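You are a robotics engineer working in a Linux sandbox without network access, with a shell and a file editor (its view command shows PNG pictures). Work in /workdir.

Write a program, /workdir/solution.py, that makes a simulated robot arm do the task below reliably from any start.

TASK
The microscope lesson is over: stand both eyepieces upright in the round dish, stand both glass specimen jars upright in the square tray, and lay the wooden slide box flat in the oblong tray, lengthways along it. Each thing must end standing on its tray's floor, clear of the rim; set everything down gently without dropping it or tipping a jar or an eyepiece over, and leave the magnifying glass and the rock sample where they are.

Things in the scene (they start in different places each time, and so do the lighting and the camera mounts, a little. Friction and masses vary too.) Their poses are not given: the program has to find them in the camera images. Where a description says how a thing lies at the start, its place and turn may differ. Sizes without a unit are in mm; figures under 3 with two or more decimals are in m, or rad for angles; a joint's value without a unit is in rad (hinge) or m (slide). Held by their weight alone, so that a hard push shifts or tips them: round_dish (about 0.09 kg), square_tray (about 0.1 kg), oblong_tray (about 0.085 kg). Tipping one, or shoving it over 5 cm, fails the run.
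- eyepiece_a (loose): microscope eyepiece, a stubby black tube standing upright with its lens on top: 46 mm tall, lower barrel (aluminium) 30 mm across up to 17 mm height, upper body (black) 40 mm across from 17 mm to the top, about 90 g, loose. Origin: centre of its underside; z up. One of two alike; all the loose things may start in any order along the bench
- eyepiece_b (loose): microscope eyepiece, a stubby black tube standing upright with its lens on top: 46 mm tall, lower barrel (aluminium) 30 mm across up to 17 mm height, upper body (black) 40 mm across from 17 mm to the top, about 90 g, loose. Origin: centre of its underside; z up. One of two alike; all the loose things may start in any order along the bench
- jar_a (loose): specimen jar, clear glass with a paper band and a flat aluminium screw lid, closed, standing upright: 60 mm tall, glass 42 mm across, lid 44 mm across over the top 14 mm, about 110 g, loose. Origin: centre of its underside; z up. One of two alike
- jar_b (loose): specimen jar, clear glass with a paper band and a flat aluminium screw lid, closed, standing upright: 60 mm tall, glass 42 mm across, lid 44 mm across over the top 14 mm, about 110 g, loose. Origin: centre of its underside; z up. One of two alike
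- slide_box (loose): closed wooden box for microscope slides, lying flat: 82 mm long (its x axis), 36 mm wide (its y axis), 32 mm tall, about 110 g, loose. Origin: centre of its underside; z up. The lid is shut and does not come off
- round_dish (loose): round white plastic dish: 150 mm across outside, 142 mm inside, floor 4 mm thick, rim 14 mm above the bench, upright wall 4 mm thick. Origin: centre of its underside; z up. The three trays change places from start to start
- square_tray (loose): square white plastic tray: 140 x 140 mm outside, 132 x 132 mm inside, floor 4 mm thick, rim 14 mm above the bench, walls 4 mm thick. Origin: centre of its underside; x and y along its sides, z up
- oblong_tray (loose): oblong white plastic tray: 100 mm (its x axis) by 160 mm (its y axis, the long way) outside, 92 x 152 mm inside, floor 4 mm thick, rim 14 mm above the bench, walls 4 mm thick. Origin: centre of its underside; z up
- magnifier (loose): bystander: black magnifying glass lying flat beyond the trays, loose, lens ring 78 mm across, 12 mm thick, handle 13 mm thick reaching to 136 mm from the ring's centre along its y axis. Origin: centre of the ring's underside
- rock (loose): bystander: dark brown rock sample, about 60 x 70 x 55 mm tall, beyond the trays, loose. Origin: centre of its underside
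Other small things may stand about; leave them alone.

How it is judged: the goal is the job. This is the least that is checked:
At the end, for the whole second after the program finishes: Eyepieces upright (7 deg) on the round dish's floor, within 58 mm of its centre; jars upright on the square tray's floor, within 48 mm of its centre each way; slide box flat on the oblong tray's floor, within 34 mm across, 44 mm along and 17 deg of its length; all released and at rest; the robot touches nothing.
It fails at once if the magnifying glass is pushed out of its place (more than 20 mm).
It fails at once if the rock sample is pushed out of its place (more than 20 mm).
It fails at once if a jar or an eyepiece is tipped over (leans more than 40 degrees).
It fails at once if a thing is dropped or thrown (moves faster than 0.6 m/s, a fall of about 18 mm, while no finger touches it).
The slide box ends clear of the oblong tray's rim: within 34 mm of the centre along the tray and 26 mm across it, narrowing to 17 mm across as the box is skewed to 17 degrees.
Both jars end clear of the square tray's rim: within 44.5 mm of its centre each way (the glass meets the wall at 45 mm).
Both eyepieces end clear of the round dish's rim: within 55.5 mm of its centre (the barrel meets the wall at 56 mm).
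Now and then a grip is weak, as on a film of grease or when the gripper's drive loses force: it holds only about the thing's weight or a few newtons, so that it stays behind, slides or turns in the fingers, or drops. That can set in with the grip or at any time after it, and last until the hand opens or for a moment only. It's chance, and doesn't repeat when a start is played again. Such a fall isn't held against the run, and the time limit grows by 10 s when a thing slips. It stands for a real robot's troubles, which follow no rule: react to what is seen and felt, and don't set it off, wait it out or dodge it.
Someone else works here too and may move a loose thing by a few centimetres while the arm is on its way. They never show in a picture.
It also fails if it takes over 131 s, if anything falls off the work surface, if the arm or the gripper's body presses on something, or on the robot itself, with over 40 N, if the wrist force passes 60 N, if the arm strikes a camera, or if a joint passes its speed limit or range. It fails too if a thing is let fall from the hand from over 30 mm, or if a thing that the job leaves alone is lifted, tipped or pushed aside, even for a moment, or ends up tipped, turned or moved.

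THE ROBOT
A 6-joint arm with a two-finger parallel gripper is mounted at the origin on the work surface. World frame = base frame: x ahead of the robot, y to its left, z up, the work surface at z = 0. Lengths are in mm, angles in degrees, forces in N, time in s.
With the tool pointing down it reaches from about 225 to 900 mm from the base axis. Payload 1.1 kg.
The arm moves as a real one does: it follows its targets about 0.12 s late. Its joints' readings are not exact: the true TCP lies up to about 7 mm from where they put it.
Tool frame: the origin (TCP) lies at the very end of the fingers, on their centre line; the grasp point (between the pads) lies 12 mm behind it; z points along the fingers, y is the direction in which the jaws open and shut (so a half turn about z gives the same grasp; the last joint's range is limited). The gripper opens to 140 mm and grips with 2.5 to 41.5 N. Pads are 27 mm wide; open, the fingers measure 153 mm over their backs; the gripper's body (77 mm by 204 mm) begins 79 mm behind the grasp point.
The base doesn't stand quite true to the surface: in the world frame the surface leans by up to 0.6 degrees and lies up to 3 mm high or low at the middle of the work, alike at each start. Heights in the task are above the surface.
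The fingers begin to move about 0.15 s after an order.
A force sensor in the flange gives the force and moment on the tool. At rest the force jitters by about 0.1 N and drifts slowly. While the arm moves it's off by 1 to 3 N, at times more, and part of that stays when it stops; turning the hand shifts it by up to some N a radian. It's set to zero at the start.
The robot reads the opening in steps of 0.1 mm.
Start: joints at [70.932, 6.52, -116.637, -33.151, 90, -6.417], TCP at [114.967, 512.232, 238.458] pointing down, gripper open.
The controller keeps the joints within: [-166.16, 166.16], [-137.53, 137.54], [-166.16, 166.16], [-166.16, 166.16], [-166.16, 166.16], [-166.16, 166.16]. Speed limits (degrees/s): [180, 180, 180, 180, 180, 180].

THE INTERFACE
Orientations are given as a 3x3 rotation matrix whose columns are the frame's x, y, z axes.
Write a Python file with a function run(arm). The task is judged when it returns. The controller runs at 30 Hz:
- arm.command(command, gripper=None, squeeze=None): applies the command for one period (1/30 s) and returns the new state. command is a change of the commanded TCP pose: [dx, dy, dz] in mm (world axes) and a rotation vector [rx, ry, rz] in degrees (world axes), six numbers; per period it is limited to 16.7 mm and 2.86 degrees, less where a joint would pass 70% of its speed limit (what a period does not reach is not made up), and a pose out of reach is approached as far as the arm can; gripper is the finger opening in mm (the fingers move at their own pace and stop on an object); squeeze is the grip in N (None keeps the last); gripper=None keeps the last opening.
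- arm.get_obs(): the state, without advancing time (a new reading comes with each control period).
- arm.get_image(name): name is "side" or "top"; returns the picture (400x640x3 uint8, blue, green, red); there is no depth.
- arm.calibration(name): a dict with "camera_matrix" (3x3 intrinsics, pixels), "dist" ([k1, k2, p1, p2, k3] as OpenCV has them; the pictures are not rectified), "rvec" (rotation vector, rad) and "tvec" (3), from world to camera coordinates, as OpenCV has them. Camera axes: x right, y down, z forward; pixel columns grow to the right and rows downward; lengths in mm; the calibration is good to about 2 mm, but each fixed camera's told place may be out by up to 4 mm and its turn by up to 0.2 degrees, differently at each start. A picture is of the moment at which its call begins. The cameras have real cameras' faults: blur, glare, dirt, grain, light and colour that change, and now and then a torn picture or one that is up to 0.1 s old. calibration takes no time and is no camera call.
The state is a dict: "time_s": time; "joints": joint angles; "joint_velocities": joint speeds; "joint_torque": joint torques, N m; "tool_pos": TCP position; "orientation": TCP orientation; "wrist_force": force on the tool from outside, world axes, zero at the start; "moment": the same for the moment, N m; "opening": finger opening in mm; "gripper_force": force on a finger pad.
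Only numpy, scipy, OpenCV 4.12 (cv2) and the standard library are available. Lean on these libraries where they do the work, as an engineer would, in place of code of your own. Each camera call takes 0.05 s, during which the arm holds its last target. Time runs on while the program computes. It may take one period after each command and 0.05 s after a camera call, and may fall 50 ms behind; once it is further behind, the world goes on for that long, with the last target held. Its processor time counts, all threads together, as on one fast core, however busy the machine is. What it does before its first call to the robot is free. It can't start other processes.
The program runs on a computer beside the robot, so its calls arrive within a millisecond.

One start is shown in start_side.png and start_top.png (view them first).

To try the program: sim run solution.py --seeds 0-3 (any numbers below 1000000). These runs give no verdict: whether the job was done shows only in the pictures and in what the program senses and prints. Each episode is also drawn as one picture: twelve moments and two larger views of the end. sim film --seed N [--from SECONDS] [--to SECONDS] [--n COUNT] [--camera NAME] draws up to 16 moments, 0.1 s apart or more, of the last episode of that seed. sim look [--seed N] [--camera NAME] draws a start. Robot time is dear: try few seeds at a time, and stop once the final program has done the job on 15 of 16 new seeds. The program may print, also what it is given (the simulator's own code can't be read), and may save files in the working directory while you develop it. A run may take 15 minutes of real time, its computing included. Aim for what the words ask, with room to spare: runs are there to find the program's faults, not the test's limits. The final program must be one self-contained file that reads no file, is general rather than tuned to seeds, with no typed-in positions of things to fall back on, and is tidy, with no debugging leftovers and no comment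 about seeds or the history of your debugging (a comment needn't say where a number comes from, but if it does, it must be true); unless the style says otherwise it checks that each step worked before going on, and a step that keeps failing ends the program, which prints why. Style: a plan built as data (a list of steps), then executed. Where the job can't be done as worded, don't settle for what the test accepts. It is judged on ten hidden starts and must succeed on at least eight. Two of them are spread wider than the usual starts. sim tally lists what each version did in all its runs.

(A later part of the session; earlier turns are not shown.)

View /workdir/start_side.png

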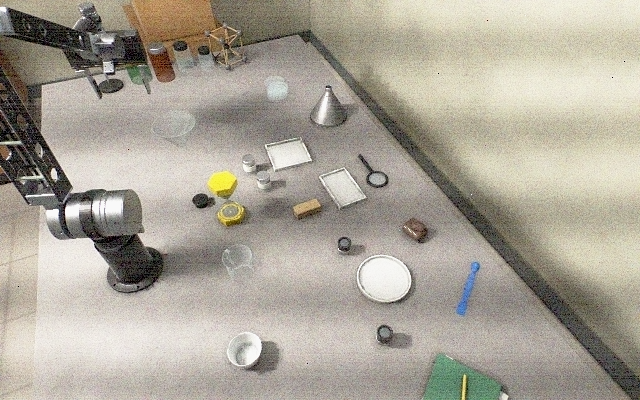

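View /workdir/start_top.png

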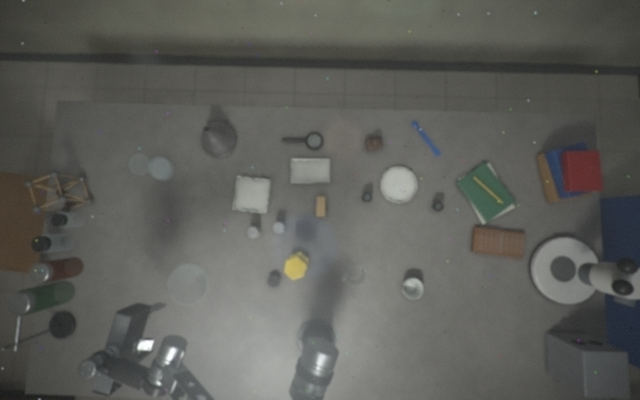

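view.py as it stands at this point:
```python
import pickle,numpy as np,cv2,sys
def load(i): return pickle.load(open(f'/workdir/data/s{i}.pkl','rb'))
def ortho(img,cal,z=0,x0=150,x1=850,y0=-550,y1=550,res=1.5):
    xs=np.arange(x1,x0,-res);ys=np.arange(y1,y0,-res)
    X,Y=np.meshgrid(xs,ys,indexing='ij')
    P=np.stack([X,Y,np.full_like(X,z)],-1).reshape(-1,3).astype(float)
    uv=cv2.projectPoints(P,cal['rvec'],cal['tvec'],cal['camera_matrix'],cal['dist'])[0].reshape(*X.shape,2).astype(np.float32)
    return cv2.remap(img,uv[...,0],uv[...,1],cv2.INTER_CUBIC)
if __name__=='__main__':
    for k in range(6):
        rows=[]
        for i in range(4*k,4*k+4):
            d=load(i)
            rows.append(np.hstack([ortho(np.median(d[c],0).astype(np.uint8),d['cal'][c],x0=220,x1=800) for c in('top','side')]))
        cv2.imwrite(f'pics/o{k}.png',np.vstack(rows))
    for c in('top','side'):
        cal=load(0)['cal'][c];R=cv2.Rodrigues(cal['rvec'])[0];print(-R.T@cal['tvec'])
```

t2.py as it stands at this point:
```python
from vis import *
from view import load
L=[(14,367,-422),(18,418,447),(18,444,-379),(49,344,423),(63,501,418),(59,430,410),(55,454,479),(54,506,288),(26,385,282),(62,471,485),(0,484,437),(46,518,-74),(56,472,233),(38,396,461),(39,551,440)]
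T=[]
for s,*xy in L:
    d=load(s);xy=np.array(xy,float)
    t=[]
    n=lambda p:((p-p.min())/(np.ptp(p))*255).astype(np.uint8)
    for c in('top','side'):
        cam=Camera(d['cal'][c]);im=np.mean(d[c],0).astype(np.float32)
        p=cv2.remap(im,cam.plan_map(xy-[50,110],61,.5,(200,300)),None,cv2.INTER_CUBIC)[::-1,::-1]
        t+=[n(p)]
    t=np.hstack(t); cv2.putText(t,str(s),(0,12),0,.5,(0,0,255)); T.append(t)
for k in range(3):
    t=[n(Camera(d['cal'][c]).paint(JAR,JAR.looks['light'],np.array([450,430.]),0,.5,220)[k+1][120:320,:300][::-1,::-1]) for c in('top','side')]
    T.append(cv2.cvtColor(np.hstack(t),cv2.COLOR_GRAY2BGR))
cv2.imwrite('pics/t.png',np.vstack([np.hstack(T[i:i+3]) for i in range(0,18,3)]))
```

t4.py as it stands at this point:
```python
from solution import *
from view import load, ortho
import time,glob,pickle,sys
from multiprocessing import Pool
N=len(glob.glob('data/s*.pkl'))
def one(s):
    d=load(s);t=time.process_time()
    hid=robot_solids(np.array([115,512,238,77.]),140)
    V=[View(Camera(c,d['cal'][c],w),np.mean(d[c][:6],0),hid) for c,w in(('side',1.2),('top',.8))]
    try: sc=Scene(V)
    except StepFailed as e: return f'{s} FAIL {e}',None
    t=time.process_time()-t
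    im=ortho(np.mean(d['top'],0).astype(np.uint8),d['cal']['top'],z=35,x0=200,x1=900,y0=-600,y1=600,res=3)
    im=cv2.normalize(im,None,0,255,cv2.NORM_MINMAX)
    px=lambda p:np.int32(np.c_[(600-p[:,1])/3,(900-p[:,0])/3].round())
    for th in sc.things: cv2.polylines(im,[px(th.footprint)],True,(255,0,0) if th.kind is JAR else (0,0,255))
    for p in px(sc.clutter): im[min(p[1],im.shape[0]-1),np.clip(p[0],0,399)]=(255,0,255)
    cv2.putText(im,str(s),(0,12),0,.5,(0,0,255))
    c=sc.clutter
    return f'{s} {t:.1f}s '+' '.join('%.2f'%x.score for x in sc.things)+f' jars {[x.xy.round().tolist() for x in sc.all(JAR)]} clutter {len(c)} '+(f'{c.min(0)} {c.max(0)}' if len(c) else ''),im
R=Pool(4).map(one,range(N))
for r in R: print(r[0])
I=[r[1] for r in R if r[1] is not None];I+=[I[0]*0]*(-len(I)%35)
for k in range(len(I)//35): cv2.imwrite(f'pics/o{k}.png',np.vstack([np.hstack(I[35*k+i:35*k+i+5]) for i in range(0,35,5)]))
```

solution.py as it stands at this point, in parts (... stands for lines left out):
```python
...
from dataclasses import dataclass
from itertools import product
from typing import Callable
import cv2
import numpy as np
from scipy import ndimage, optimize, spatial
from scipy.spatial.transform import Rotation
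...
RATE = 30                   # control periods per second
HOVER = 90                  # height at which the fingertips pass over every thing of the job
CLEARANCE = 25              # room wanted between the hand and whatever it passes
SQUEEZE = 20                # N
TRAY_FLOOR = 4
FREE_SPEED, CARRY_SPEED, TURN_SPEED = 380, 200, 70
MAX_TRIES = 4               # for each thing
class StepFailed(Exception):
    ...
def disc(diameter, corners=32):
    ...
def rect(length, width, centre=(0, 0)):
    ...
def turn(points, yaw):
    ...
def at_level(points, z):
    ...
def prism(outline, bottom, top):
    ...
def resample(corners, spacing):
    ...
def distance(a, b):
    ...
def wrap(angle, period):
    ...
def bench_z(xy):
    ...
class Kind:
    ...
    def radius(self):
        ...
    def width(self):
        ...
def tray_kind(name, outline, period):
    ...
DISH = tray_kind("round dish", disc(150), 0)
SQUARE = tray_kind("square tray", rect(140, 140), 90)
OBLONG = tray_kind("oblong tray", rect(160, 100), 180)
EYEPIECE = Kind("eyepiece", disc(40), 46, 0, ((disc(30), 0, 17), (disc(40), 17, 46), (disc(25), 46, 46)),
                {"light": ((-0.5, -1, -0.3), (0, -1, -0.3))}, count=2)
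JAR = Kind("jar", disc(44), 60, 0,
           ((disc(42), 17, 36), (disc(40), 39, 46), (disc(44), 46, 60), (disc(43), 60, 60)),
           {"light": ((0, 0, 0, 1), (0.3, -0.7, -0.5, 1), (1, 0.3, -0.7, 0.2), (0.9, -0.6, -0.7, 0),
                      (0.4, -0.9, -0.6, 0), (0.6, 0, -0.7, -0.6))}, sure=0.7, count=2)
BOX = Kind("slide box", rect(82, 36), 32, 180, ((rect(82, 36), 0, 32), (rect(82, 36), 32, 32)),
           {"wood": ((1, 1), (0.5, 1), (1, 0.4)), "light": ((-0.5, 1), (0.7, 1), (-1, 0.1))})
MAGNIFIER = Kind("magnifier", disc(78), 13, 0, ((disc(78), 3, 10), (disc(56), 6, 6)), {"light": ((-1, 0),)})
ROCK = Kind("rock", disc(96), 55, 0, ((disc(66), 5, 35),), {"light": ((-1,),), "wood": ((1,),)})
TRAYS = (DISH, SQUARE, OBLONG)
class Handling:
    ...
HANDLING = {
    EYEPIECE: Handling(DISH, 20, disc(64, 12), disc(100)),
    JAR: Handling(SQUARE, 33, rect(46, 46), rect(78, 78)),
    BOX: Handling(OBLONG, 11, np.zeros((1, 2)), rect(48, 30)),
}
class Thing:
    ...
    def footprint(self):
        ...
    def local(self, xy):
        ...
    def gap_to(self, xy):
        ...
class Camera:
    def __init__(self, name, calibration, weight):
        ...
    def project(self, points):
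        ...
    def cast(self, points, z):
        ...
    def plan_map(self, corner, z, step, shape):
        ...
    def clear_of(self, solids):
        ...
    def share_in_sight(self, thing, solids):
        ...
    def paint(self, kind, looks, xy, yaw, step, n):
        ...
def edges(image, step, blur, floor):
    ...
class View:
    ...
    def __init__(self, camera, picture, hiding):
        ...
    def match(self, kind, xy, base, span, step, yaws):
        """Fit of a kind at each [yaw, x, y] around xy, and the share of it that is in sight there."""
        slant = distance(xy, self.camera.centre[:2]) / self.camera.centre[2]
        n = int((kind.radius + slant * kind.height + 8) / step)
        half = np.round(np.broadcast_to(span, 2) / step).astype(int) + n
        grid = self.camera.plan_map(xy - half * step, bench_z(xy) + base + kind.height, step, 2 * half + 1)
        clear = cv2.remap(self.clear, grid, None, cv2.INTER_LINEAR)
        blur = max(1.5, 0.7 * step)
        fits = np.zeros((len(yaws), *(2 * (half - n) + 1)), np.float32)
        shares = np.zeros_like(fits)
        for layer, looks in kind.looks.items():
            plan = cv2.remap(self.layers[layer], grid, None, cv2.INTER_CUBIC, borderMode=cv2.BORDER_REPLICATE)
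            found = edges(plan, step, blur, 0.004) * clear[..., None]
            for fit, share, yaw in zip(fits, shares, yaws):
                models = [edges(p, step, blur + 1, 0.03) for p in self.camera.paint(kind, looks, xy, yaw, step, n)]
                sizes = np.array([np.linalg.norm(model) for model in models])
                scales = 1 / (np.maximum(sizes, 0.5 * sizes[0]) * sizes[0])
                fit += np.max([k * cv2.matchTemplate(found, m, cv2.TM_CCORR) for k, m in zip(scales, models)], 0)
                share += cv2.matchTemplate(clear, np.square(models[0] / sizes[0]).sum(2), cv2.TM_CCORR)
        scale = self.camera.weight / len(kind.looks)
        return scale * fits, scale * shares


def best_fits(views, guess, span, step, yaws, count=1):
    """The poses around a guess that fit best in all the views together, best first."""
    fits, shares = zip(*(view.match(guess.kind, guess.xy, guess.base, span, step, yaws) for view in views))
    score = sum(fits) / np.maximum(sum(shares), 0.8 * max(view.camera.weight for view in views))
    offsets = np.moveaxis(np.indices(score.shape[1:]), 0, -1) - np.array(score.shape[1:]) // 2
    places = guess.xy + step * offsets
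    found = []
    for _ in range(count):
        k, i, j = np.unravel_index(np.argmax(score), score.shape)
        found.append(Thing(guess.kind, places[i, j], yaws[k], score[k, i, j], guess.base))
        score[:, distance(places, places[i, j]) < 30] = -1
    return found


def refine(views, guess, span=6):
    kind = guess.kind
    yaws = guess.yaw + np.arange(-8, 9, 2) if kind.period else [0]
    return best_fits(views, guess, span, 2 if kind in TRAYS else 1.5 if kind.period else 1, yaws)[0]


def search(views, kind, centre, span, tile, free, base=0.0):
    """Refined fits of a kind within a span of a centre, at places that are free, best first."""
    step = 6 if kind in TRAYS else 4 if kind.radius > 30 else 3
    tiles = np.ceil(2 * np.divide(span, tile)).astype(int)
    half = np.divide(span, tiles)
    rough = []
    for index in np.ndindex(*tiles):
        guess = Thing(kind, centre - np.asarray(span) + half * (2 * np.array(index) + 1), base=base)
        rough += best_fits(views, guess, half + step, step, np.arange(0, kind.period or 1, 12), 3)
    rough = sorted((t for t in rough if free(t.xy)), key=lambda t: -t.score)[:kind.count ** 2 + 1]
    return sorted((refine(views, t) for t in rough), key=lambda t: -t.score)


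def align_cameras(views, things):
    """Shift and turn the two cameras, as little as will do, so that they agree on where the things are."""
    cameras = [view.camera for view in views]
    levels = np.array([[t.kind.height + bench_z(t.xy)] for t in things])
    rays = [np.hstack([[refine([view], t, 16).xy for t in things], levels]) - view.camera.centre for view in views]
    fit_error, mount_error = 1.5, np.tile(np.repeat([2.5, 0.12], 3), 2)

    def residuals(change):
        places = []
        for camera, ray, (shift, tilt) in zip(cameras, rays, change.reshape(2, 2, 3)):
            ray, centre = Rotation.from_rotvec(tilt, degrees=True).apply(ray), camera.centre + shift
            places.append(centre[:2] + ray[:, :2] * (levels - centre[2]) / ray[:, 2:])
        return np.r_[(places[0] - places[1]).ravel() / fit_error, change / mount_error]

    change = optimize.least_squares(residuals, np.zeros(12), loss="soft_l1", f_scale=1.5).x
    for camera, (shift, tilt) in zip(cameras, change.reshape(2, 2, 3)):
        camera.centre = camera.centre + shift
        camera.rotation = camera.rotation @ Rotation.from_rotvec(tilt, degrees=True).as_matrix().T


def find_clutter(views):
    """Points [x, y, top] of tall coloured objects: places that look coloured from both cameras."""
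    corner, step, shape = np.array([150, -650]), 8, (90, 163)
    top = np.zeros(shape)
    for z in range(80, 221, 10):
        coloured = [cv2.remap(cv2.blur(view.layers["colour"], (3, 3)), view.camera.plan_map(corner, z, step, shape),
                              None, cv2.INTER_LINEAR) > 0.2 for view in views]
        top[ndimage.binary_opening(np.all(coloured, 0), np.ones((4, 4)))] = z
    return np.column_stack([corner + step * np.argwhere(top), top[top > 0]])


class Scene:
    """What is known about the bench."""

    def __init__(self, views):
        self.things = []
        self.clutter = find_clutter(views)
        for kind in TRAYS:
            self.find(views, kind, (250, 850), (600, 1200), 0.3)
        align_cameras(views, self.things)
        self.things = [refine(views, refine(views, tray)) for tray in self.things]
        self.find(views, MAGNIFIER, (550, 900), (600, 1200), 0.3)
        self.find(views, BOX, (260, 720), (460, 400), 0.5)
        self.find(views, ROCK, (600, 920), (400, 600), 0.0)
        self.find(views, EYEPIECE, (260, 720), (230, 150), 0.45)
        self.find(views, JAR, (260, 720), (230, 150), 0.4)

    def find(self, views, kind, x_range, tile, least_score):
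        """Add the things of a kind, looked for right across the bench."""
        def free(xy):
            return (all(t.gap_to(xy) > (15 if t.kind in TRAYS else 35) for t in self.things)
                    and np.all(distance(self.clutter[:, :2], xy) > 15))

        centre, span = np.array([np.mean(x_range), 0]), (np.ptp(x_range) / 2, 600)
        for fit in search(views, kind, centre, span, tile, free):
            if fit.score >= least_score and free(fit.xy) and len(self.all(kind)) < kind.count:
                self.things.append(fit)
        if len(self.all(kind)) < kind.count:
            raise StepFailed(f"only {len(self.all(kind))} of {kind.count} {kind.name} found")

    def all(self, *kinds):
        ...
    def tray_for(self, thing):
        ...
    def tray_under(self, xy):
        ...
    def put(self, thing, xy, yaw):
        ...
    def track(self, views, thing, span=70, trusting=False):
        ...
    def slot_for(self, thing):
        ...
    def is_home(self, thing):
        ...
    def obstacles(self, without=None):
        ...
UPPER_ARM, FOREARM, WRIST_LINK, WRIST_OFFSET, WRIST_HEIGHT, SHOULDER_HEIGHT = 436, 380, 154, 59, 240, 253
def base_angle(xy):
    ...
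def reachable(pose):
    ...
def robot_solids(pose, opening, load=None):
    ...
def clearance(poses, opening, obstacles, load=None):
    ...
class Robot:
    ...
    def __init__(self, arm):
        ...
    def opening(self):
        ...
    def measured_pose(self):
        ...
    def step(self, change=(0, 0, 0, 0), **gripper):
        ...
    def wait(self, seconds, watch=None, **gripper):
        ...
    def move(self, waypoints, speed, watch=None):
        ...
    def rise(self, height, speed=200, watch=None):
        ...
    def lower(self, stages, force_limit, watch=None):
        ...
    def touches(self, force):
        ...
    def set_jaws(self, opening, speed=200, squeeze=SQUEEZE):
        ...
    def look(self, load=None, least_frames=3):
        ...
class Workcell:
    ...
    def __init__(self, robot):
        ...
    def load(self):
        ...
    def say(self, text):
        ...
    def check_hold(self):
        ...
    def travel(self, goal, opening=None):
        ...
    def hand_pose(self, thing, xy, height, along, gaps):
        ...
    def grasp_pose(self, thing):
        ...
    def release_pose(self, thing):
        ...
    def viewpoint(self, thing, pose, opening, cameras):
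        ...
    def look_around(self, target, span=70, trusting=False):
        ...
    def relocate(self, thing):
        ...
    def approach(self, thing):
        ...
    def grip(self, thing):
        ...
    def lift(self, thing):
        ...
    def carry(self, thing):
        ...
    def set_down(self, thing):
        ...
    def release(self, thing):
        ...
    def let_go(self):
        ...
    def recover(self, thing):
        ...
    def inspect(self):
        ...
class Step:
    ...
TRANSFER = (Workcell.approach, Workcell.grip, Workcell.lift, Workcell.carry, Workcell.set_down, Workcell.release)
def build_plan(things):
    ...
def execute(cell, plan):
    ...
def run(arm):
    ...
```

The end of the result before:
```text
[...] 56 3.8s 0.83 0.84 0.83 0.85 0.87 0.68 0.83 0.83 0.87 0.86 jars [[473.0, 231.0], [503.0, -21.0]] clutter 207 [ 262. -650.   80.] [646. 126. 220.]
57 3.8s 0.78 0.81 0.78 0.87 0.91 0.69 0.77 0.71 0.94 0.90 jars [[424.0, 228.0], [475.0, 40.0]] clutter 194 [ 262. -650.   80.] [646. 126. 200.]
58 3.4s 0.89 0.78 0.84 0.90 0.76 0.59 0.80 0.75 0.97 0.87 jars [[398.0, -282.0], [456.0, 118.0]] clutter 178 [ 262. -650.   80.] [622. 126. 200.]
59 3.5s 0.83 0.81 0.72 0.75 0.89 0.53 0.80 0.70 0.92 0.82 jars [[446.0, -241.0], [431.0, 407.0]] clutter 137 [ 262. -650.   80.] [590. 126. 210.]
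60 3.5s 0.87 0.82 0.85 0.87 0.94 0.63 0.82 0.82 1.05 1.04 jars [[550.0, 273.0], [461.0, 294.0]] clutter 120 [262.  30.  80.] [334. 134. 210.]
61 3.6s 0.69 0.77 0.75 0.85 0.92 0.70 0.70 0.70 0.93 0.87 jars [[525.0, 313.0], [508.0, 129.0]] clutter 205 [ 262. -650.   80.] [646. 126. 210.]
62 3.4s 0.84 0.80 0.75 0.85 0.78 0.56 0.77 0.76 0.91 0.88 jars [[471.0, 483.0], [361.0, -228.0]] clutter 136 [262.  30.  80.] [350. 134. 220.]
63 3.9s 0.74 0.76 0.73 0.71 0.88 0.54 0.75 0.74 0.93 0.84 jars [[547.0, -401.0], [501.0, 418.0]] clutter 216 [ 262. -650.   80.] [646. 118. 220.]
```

```bash
cd /workdir; cat > t5.py <<'E'
from solution import *
from view import load, ortho
T=[]
for s in (21,43,49,11,38):
    d=load(s)
    V=[View(Camera(c,d['cal'][c],w),np.mean(d[c][:6],0),[]) for c,w in(('side',1.2),('top',.8))]
    for k in TRAYS:
        print(s,k.name,[(t.xy,t.yaw,round(float(t.score),2)) for t in best_fits(V,Thing(k,np.array([550.,0])),(300,600),6,np.arange(0,k.period or 1,12),4)])
        print('   ',[[(t.xy,t.yaw,round(float(t.score),2)) for t in best_fits([v],Thing(k,np.array([550.,0])),(300,600),6,np.arange(0,k.period or 1,12),1)] for v in V])
    T.append(np.hstack([ortho(x,d['cal'][c],z=14,x0=200,x1=900,y0=-600,y1=600,res=2.8) for c,v in zip(('side','top'),V) for x in (np.mean(d[c],0).astype(np.uint8),cv2.cvtColor(np.uint8(np.clip(v.layers['colour']*1000,0,255)),cv2.COLOR_GRAY2BGR))]))
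cv2.imwrite('pics/t.png',np.vstack(T))
E
python3 t5.py | sed 's/np.int64//g; s/array//g'
```

View /workdir/pics/t.png

```text
21 round dish [(([664., 264.]), (0), 0.65), (([580., 102.]), (0), 0.63), (([550., 108.]), (0), 0.45), (([ 712., -168.]), (0), 0.45)]
    [[(([556., 108.]), (0), 0.42)], [(([664., 264.]), (0), 1.02)]]
21 square tray [(([580., 102.]), (84), 0.65), (([ 712., -168.]), (0), 0.5), (([556., 120.]), (60), 0.49), (([ 652., -168.]), (0), 0.46)]
    [[(([ 712., -174.]), (0), 0.57)], [(([580., 102.]), (84), 0.97)]]
21 oblong tray [(([550.,  90.]), (168), 0.58), (([568., 114.]), (84), 0.57), (([592.,  84.]), (168), 0.56), (([ 694., -150.]), (84), 0.51)]
    [[(([550.,  90.]), (168), 0.61)], [(([ 694., -156.]), (96), 0.86)]]
43 round dish [(([ 556., -252.]), (0), 0.67), (([676., 222.]), (0), 0.59), (([682.,  18.]), (0), 0.44), (([ 526., -258.]), (0), 0.38)]
    [[(([682., 228.]), (0), 0.53)], [(([ 556., -252.]), (0), 0.9)]]
43 square tray [(([ 556., -252.]), (12), 0.66), (([682.,  18.]), (0), 0.59), (([616.,  18.]), (0), 0.52), (([682.,  48.]), (0), 0.41)]
    [[(([682.,  18.]), (0), 0.53)], [(([ 556., -252.]), (12), 0.87)]]
43 oblong tray [(([ 550., -270.]), (96), 0.63), (([ 544., -228.]), (96), 0.59), (([ 520., -264.]), (12), 0.53), (([ 574., -246.]), (12), 0.53)]
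    [[(([ 550., -270.]), (96), 0.58)], [(([658.,  24.]), (84), 0.79)]]
49 round dish [(([ 478., -318.]), (0), 0.63), (([628., 306.]), (0), 0.61), (([718.,  18.]), (0), 0.51), (([676.,  24.]), (0), 0.45)]
    [[(([ 694., -150.]), (0), 0.47)], [(([ 478., -318.]), (0), 1.01)]]
49 square tray [(([724.,  18.]), (84), 0.61), (([670.,  24.]), (84), 0.59), (([ 478., -318.]), (84), 0.59), (([ 694., -144.]), (84), 0.49)]
    [[(([724.,  18.]), (84), 0.6)], [(([ 478., -318.]), (84), 1.04)]]
49 oblong tray [(([700.,  30.]), (84), 0.74), (([ 454., -318.]), (168), 0.62), (([ 496., -330.]), (168), 0.56), (([ 472., -354.]), (84), 0.53)]
    [[(([ 454., -318.]), (168), 0.67)], [(([700.,  30.]), (84), 1.0)]]
11 round dish [(([ 508., -186.]), (0), 0.87), (([532., 306.]), (0), 0.75), (([478.,  90.]), (0), 0.47), (([502., 306.]), (0), 0.47)]
    [[(([ 514., -186.]), (0), 0.88)], [(([ 508., -186.]), (0), 0.86)]]
11 square tray [(([532., 306.]), (0), 0.87), (([ 508., -186.]), (60), 0.58), (([502., 306.]), (0), 0.5), (([478.,  84.]), (0), 0.46)]
    [[(([532., 306.]), (0), 0.93)], [(([532., 306.]), (0), 0.78)]]
11 oblong tray [(([502.,  96.]), (84), 0.74), (([520., 288.]), (0), 0.57), (([502., 126.]), (84), 0.55), (([550., 306.]), (84), 0.53)]
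    [[(([502.,  96.]), (84), 0.86)], [(([496.,  96.]), (84), 0.62)]]
38 round dish [(([502., 282.]), (0), 0.8), (([592.,  -6.]), (0), 0.79), (([ 646., -258.]), (0), 0.46), (([ 592., -252.]), (0), 0.4)]
    [[(([592.,  -6.]), (0), 0.69)], [(([502., 282.]), (0), 1.01)]]
38 square tray [(([598.,  -6.]), (12), 0.77), (([ 646., -258.]), (72), 0.56), (([ 580., -246.]), (84), 0.52), (([508., 282.]), (48), 0.45)]
    [[(([598.,  -6.]), (12), 0.71)], [(([592.,  -6.]), (12), 0.88)]]
38 oblong tray [(([ 622., -252.]), (72), 0.61), (([586.,  18.]), (96), 0.6), (([562., -18.]), (12), 0.59), (([586., -36.]), (96), 0.56)]
    [[(([586.,  18.]), (96), 0.61)], [(([ 622., -252.]), (84), 0.83)]]
```

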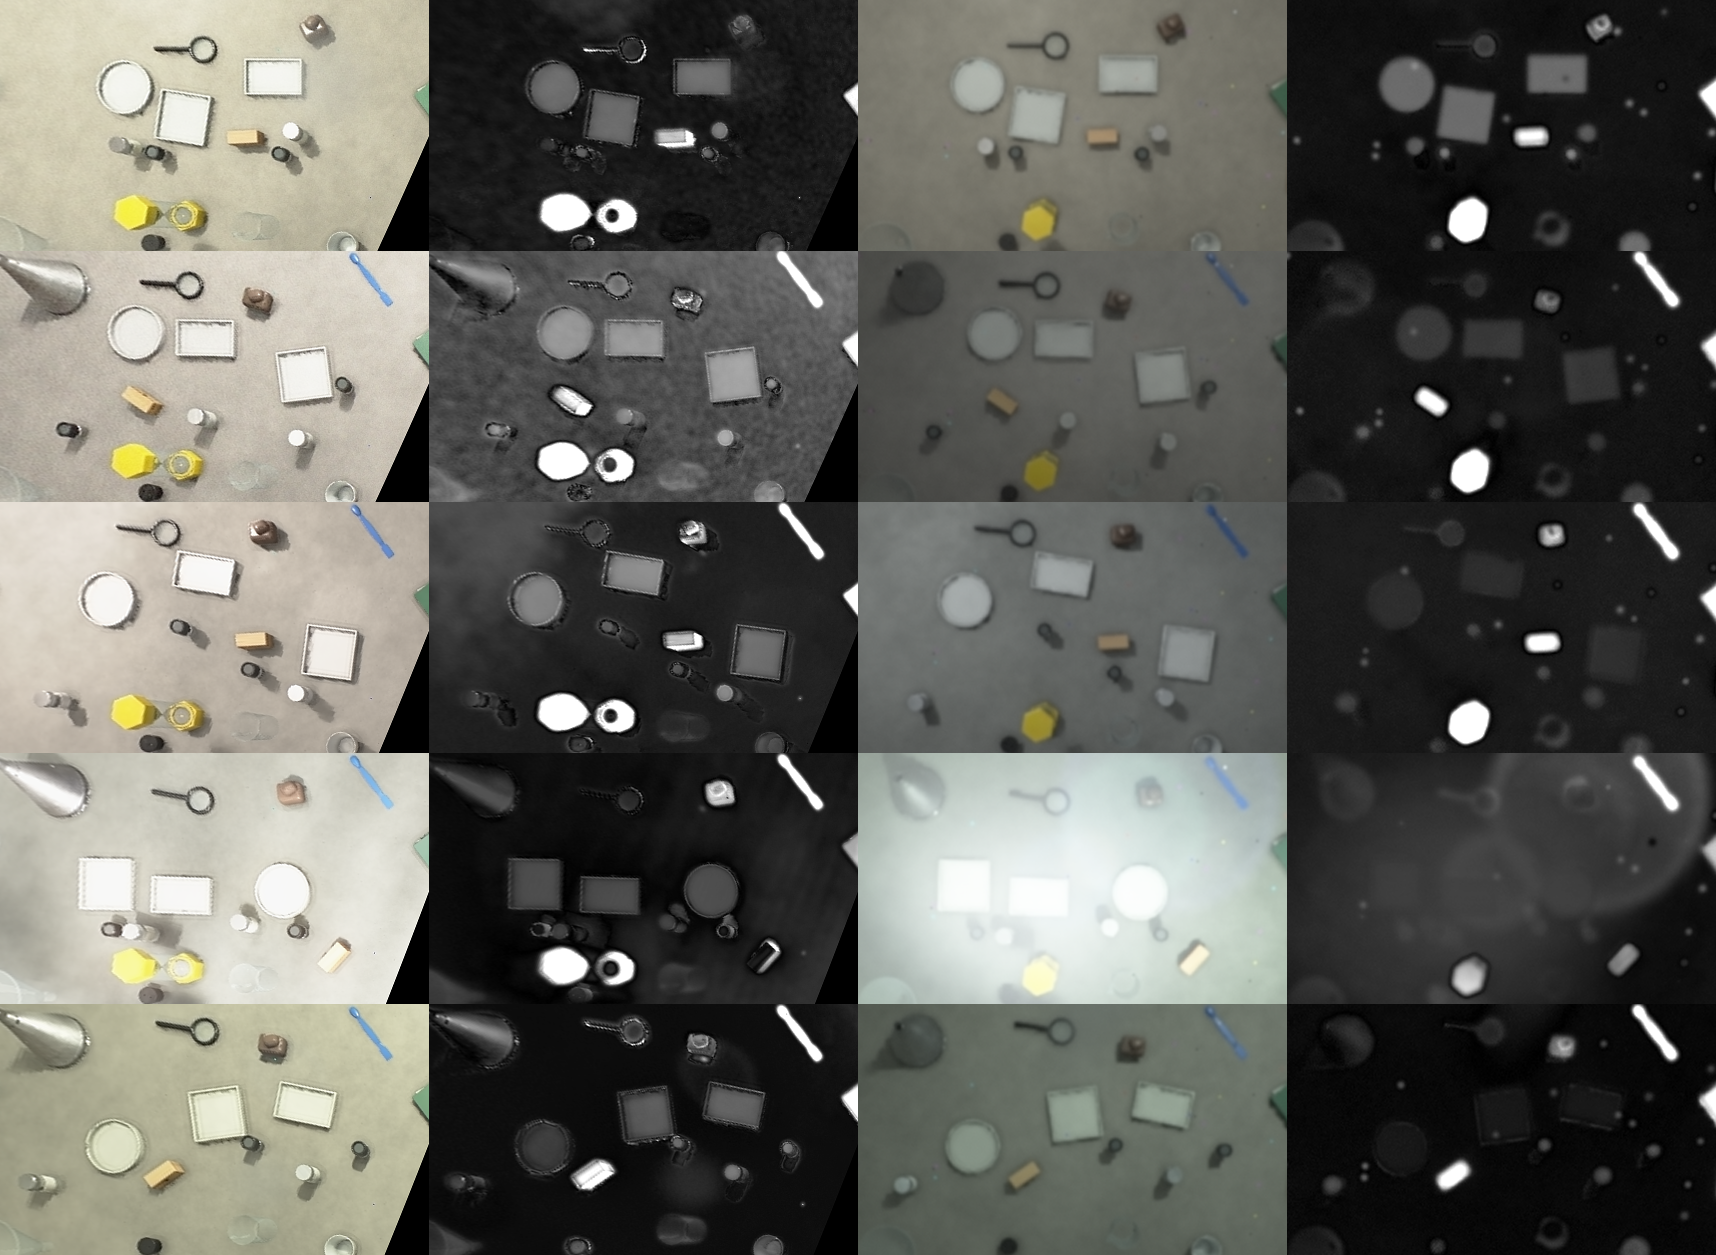

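```bash
cd /workdir; python3 - <<'E'
s=open('solution.py').read()
def rep(a,b):
    global s
    assert s.count(a)==1,(s.count(a),a)
    s=s.replace(a,b)
rep('''            plan = cv2.remap(self.layers[layer], grid, None, cv2.INTER_CUBIC, borderMode=cv2.BORDER_REPLICATE)
''','''            picture = self.layers[layer] if step <= 3 else cv2.GaussianBlur(self.layers[layer], (0, 0), step / 5)
            plan = cv2.remap(picture, grid, None, cv2.INTER_CUBIC, borderMode=cv2.BORDER_REPLICATE)
''')
rep('''def best_fits(views, guess, span, step, yaws, count=1):
    """The poses around a guess that fit best in all the views together, best first."""
    fits, shares = zip(*(view.match(guess.kind, guess.xy, guess.base, span, step, yaws) for view in views))
''','''def best_fits(views, guess, span, step, yaws, count=1, slack=0):
    """The poses around a guess that fit best in all the views together, each of which may be off by the slack."""
    fits, shares = zip(*(view.match(guess.kind, guess.xy, guess.base, span, step, yaws) for view in views))
    fits = [ndimage.maximum_filter(fit, 2 * round(slack / step) + 1, axes=(1, 2)) for fit in fits]
''')
rep("distance(places, places[i, j]) < 30]","distance(places, places[i, j]) < max(30, guess.kind.radius)]")
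rep("def refine(views, guess, span=6):","def refine(views, guess, span=6, slack=0):")
rep("1.5 if kind.period else 1, yaws)[0]","1.5 if kind.period else 1, yaws, 1, slack)[0]")
rep("free, base=0.0):","free, base=0.0, slack=0):")
rep("np.arange(0, kind.period or 1, 12), 3)","np.arange(0, kind.period or 1, 10), 5, slack)")
rep("[:kind.count ** 2 + 1]","[:3 * kind.count]")
rep("(refine(views, t) for t in rough)","(refine(views, t, 6 + slack, slack) for t in rough)")
rep("self.find(views, kind, (250, 850), (600, 1200), 0.3)","self.find(views, kind, (250, 850), (600, 1200), 0.45, slack=6)")
rep("def find(self, views, kind, x_range, tile, least_score):","def find(self, views, kind, x_range, tile, least_score, slack=0):")
rep("search(views, kind, centre, span, tile, free):","search(views, kind, centre, span, tile, free, slack=slack):")
rep("[refine([view], t, 16).xy for t in things]","[refine([view], t, 20).xy for t in things]")
rep("refine(views, refine(views, tray))","refine(views, tray, 16)")
a=s.index('def find_clutter');b=s.index('class Scene')
s=s[:a]+'''def find_clutter(views):
    """Points [x, y, top] of tall coloured objects: places in the air that look coloured from both cameras."""
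    corner, step, shape, levels = np.array([150, -650]), 8, (90, 163), np.arange(90, 231, 10)
    filled = np.ones((len(levels), *shape), bool)
    for view in views:
        colour = cv2.blur(view.layers["colour"], (3, 3))
        plans = np.array([cv2.remap(colour, view.camera.plan_map(corner, z, step, shape), None, cv2.INTER_LINEAR)
                          for z in levels])
        filled &= plans > np.clip(0.35 * plans.max(), 0.08, 0.2)
    labels, count = ndimage.label(ndimage.binary_opening(filled, np.ones((1, 4, 4))))
    points = [np.empty((0, 3))]
    for label in range(1, count + 1):
        # Two views make an object taper off above its real top, so cut it where it begins to narrow.
        areas = (labels == label).sum((1, 2))
        top = np.flatnonzero(areas >= 0.85 * areas.max())[-1]
        points.append(at_level(corner + step * np.argwhere((labels[:top + 1] == label).any(0)), levels[top]))
    return np.vstack(points)


'''+s[b:]
open('solution.py','w').write(s)
E
sed -i 's/c=sc.clutter$/c=sc.clutter[sc.clutter[:,1]>-520]/' t4.py
OMP_NUM_THREADS=1 OPENBLAS_NUM_THREADS=1 python3 t4.py | sed 's/jars.*clutter//'
```

View /workdir/pics/o1.png

```text
0 4.1s 0.83 0.82 0.81 0.86 0.93 0.62 0.84 0.81 0.91 0.91  112 [262.  46. 160.] [342. 134. 160.]
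1 3.8s 0.84 0.84 0.81 0.85 0.90 0.64 0.72 0.72 0.98 0.95  114 [262.  38. 160.] [334. 134. 160.]
2 3.8s 0.82 0.79 0.81 0.84 0.94 0.63 0.80 0.78 0.92 0.89  99 [270.  38. 170.] [334. 126. 170.]
3 3.9s 0.80 0.79 0.82 0.74 0.95 0.61 0.82 0.75 1.02 0.94  117 [262.  30. 170.] [342. 126. 170.]
4 3.8s 0.86 0.86 0.87 0.90 0.84 0.64 0.77 0.74 0.96 0.96  132 [254.  30. 170.] [334. 134. 170.]
5 4.0s 0.78 0.82 0.84 0.86 0.79 0.63 0.76 0.72 0.91 0.87  81 [270.  46. 130.] [326. 126. 130.]
6 4.2s 0.74 0.78 0.78 0.86 0.91 0.67 0.76 0.73 0.90 0.83  108 [262.  38. 170.] [334. 126. 170.]
7 4.2s 0.77 0.78 0.69 0.83 0.90 0.65 0.80 0.80 1.00 0.98  118 [254.  30. 170.] [334. 126. 170.]
8 4.0s 0.84 0.87 0.90 0.88 0.89 0.63 0.78 0.75 1.01 1.00  123 [254.  38. 160.] [342. 126. 160.]
9 3.9s 0.85 0.84 0.84 0.86 0.90 0.62 0.83 0.73 0.93 0.76  96 [262.  46. 150.] [334. 126. 150.]
10 4.0s 0.87 0.90 0.86 0.90 0.94 0.63 0.78 0.75 1.05 0.97  107 [262.  38. 170.] [334. 126. 170.]
11 3.8s 0.77 0.82 0.75 0.80 0.75 0.57 0.75 0.60 0.88 0.77  55 [262.  54. 160.] [318. 110. 160.]
12 4.0s 0.86 0.81 0.83 0.85 0.85 0.64 0.74 0.68 1.04 0.93  112 [262.  38. 170.] [334. 134. 170.]
13 3.9s 0.84 0.86 0.85 0.85 0.94 0.59 0.77 0.77 1.00 0.92  104 [262.  38. 170.] [334. 126. 170.]
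14 4.5s 0.80 0.81 0.79 0.84 0.74 0.60 0.75 0.74 0.89 0.69  111 [262.  38. 190.] [342. 126. 190.]
15 4.5s 0.88 0.85 0.85 0.86 0.88 0.73 0.81 0.74 1.05 1.01  118 [262.  38. 160.] [342. 134. 160.]
16 4.1s 0.88 0.86 0.84 0.87 0.92 0.62 0.86 0.76 1.00 0.93  119 [254.  30. 170.] [334. 126. 170.]
17 4.5s 0.79 0.83 0.79 0.87 0.84 0.60 0.84 0.78 0.96 0.95  112 [262.  38. 160.] [334. 134. 160.]
18 4.4s 0.81 0.79 0.83 0.87 0.87 0.64 0.76 0.73 0.75 0.71  103 [262.  38. 170.] [334. 126. 170.]
19 4.2s 0.89 0.87 0.88 0.87 0.85 0.65 0.80 0.72 1.04 0.99  122 [262.  38. 160.] [342. 134. 160.]
20 3.9s 0.89 0.93 0.88 0.87 0.89 0.63 0.77 0.72 1.00 0.83  117 [254.  38. 160.] [342. 126. 160.]
21 3.9s 0.69 0.70 0.71 0.84 0.87 0.55 0.81 0.76 0.94 0.84  109 [262.  46. 160.] [334. 134. 160.]
22 4.2s 0.82 0.77 0.81 0.78 0.94 0.59 0.77 0.74 0.99 0.93  106 [262.  38. 170.] [334. 126. 170.]
23 3.9s 0.80 0.83 0.80 0.86 0.86 0.72 0.73 0.72 1.05 0.99  113 [254.  38. 160.] [334. 126. 160.]
24 3.9s 0.86 0.82 0.82 0.86 0.85 0.51 0.75 0.69 0.96 0.94  111 [262.  38. 150.] [334. 134. 150.]
25 3.9s 0.71 0.83 0.77 0.85 0.89 0.57 0.80 0.74 1.03 1.02  108 [262.  38. 160.] [334. 126. 160.]
26 4.0s 0.82 0.83 0.78 0.88 0.89 0.66 0.74 0.70 0.92 0.81  104 [262.  38. 160.] [334. 126. 160.]
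27 4.3s 0.78 0.79 0.87 0.84 0.87 0.65 0.77 0.76 0.99 0.99  111 [262.  38. 170.] [342. 126. 170.]
28 3.9s 0.88 0.82 0.84 0.79 0.80 0.47 0.80 0.78 0.96 0.95  106 [262.  38. 160.] [334. 134. 160.]
29 4.1s 0.90 0.91 0.89 0.88 0.85 0.57 0.80 0.78 1.05 1.03  124 [254.  30. 170.] [342. 126. 170.]
30 4.3s 0.79 0.81 0.83 0.87 0.82 0.55 0.74 0.69 1.04 0.94  118 [262.  38. 160.] [342. 134. 160.]
31 5.5s 0.75 0.76 0.89 0.86 0.81 0.65 0.71 0.70 0.88 0.84  93 [262.  46. 150.] [326. 126. 150.]
32 4.1s 0.82 0.85 0.81 0.89 0.90 0.60 0.84 0.82 0.94 0.84  115 [262.  38. 160.] [334. 134. 160.]
33 5.2s 0.77 0.80 0.80 0.85 0.84 0.56 0.73 0.69 0.96 0.94  97 [262.  46. 150.] [326. 134. 150.]
34 6.0s 0.84 0.85 0.84 0.83 0.87 0.58 0.73 0.72 1.04 1.01  120 [262.  30. 170.] [342. 126. 170.]
35 4.6s 0.84 0.89 0.82 0.86 0.77 0.63 0.71 0.66 1.03 0.99  125 [254.  38. 170.] [334. 134. 170.]
36 4.3s 0.78 0.81 0.80 0.81 0.90 0.54 0.77 0.74 1.06 0.98  112 [254.  38. 170.] [334. 126. 170.]
37 4.2s 0.79 0.83 0.81 0.85 0.91 0.64 0.82 0.77 0.95 0.92  56 [270.  62. 110.] [326. 118. 110.]
38 4.2s 0.75 0.78 0.75 0.83 0.89 0.53 0.77 0.72 1.07 0.93  0 
39 4.6s 0.85 0.88 0.89 0.87 0.92 0.55 0.75 0.68 1.04 0.95  114 [262.  38. 160.] [342. 126. 160.]
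40 4.6s 0.87 0.81 0.85 0.85 0.92 0.59 0.78 0.73 1.06 1.00  109 [262.  46. 160.] [342. 134. 160.]
41 4.3s 0.79 0.83 0.81 0.89 0.86 0.57 0.78 0.77 1.00 0.97  101 [270.  30. 170.] [334. 126. 170.]
42 4.4s 0.77 0.84 0.81 0.88 0.88 0.67 0.79 0.77 0.96 0.90  122 [262.  38. 160.] [342. 134. 160.]
43 4.2s 0.63 0.71 0.72 0.81 0.86 0.66 0.76 0.70 1.03 0.97  109 [262.  38. 160.] [342. 126. 160.]
44 5.5s 0.85 0.83 0.83 0.86 0.88 0.62 0.79 0.75 0.98 0.97  102 [262.  38. 160.] [334. 126. 160.]
45 4.2s 0.83 0.79 0.79 0.80 0.76 0.51 0.78 0.76 1.01 0.89  107 [262.  38. 160.] [334. 126. 160.]
46 4.7s 0.83 0.85 0.82 0.86 0.84 0.66 0.72 0.71 0.84 0.77  104 [262.  38. 160.] [334. 126. 160.]
47 5.2s 0.83 0.77 0.79 0.79 0.96 0.58 0.77 0.76 1.00 0.90  115 [262.  38. 160.] [334. 134. 160.]
48 4.4s 0.84 0.87 0.83 0.75 0.84 0.60 0.77 0.74 0.95 0.95  122 [262.  30. 170.] [350. 126. 170.]
49 4.8s 0.69 0.73 0.76 0.77 0.90 0.63 0.79 0.71 0.96 0.81  117 [262.  30. 170.] [342. 126. 170.]
50 4.4s 0.88 0.86 0.86 0.87 0.81 0.60 0.80 0.79 1.06 0.97  131 [254.  30. 170.] [342. 126. 170.]
51 4.6s 0.71 0.76 0.76 0.87 0.89 0.64 0.81 0.79 0.93 0.89  108 [262.  46. 160.] [334. 134. 160.]
52 4.4s 0.84 0.88 0.85 0.83 0.88 0.65 0.79 0.78 1.04 0.97  123 [262.  30. 170.] [342. 126. 170.]
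53 4.6s 0.85 0.92 0.86 0.85 0.90 0.62 0.81 0.69 1.06 0.95  124 [262.  30. 170.] [342. 126. 170.]
54 4.2s 0.85 0.84 0.87 0.89 0.95 0.60 0.78 0.75 0.87 0.75  98 [262.  38. 170.] [334. 118. 170.]
55 4.5s 0.89 0.88 0.85 0.87 0.95 0.61 0.75 0.71 0.91 0.83  107 [262.  38. 170.] [334. 126. 170.]
56 5.4s 0.83 0.84 0.83 0.85 0.87 0.68 0.83 0.83 0.87 0.86  105 [262.  38. 170.] [342. 126. 170.]
57 4.9s 0.78 0.81 0.78 0.87 0.91 0.69 0.77 0.71 0.94 0.90  105 [262.  38. 170.] [342. 126. 170.]
58 4.8s 0.89 0.78 0.84 0.90 0.76 0.59 0.80 0.75 0.97 0.87  100 [262.  38. 170.] [334. 126. 170.]
59 4.8s 0.84 0.81 0.72 0.74 0.89 0.53 0.79 0.68 0.92 0.80  103 [262.  38. 170.] [334. 126. 170.]
60 4.6s 0.87 0.82 0.85 0.87 0.94 0.63 0.82 0.82 1.05 1.04  111 [262.  38. 170.] [334. 126. 170.]
61 4.5s 0.69 0.77 0.75 0.85 0.92 0.70 0.70 0.70 0.93 0.87  104 [262.  38. 160.] [334. 126. 160.]
62 5.0s 0.84 0.80 0.75 0.85 0.78 0.56 0.77 0.76 0.91 0.88  128 [262.  30. 180.] [350. 126. 180.]
63 4.7s 0.74 0.76 0.73 0.71 0.88 0.47 0.75 0.74 0.93 0.84  109 [262.  30. 180.] [334. 118. 180.]
```

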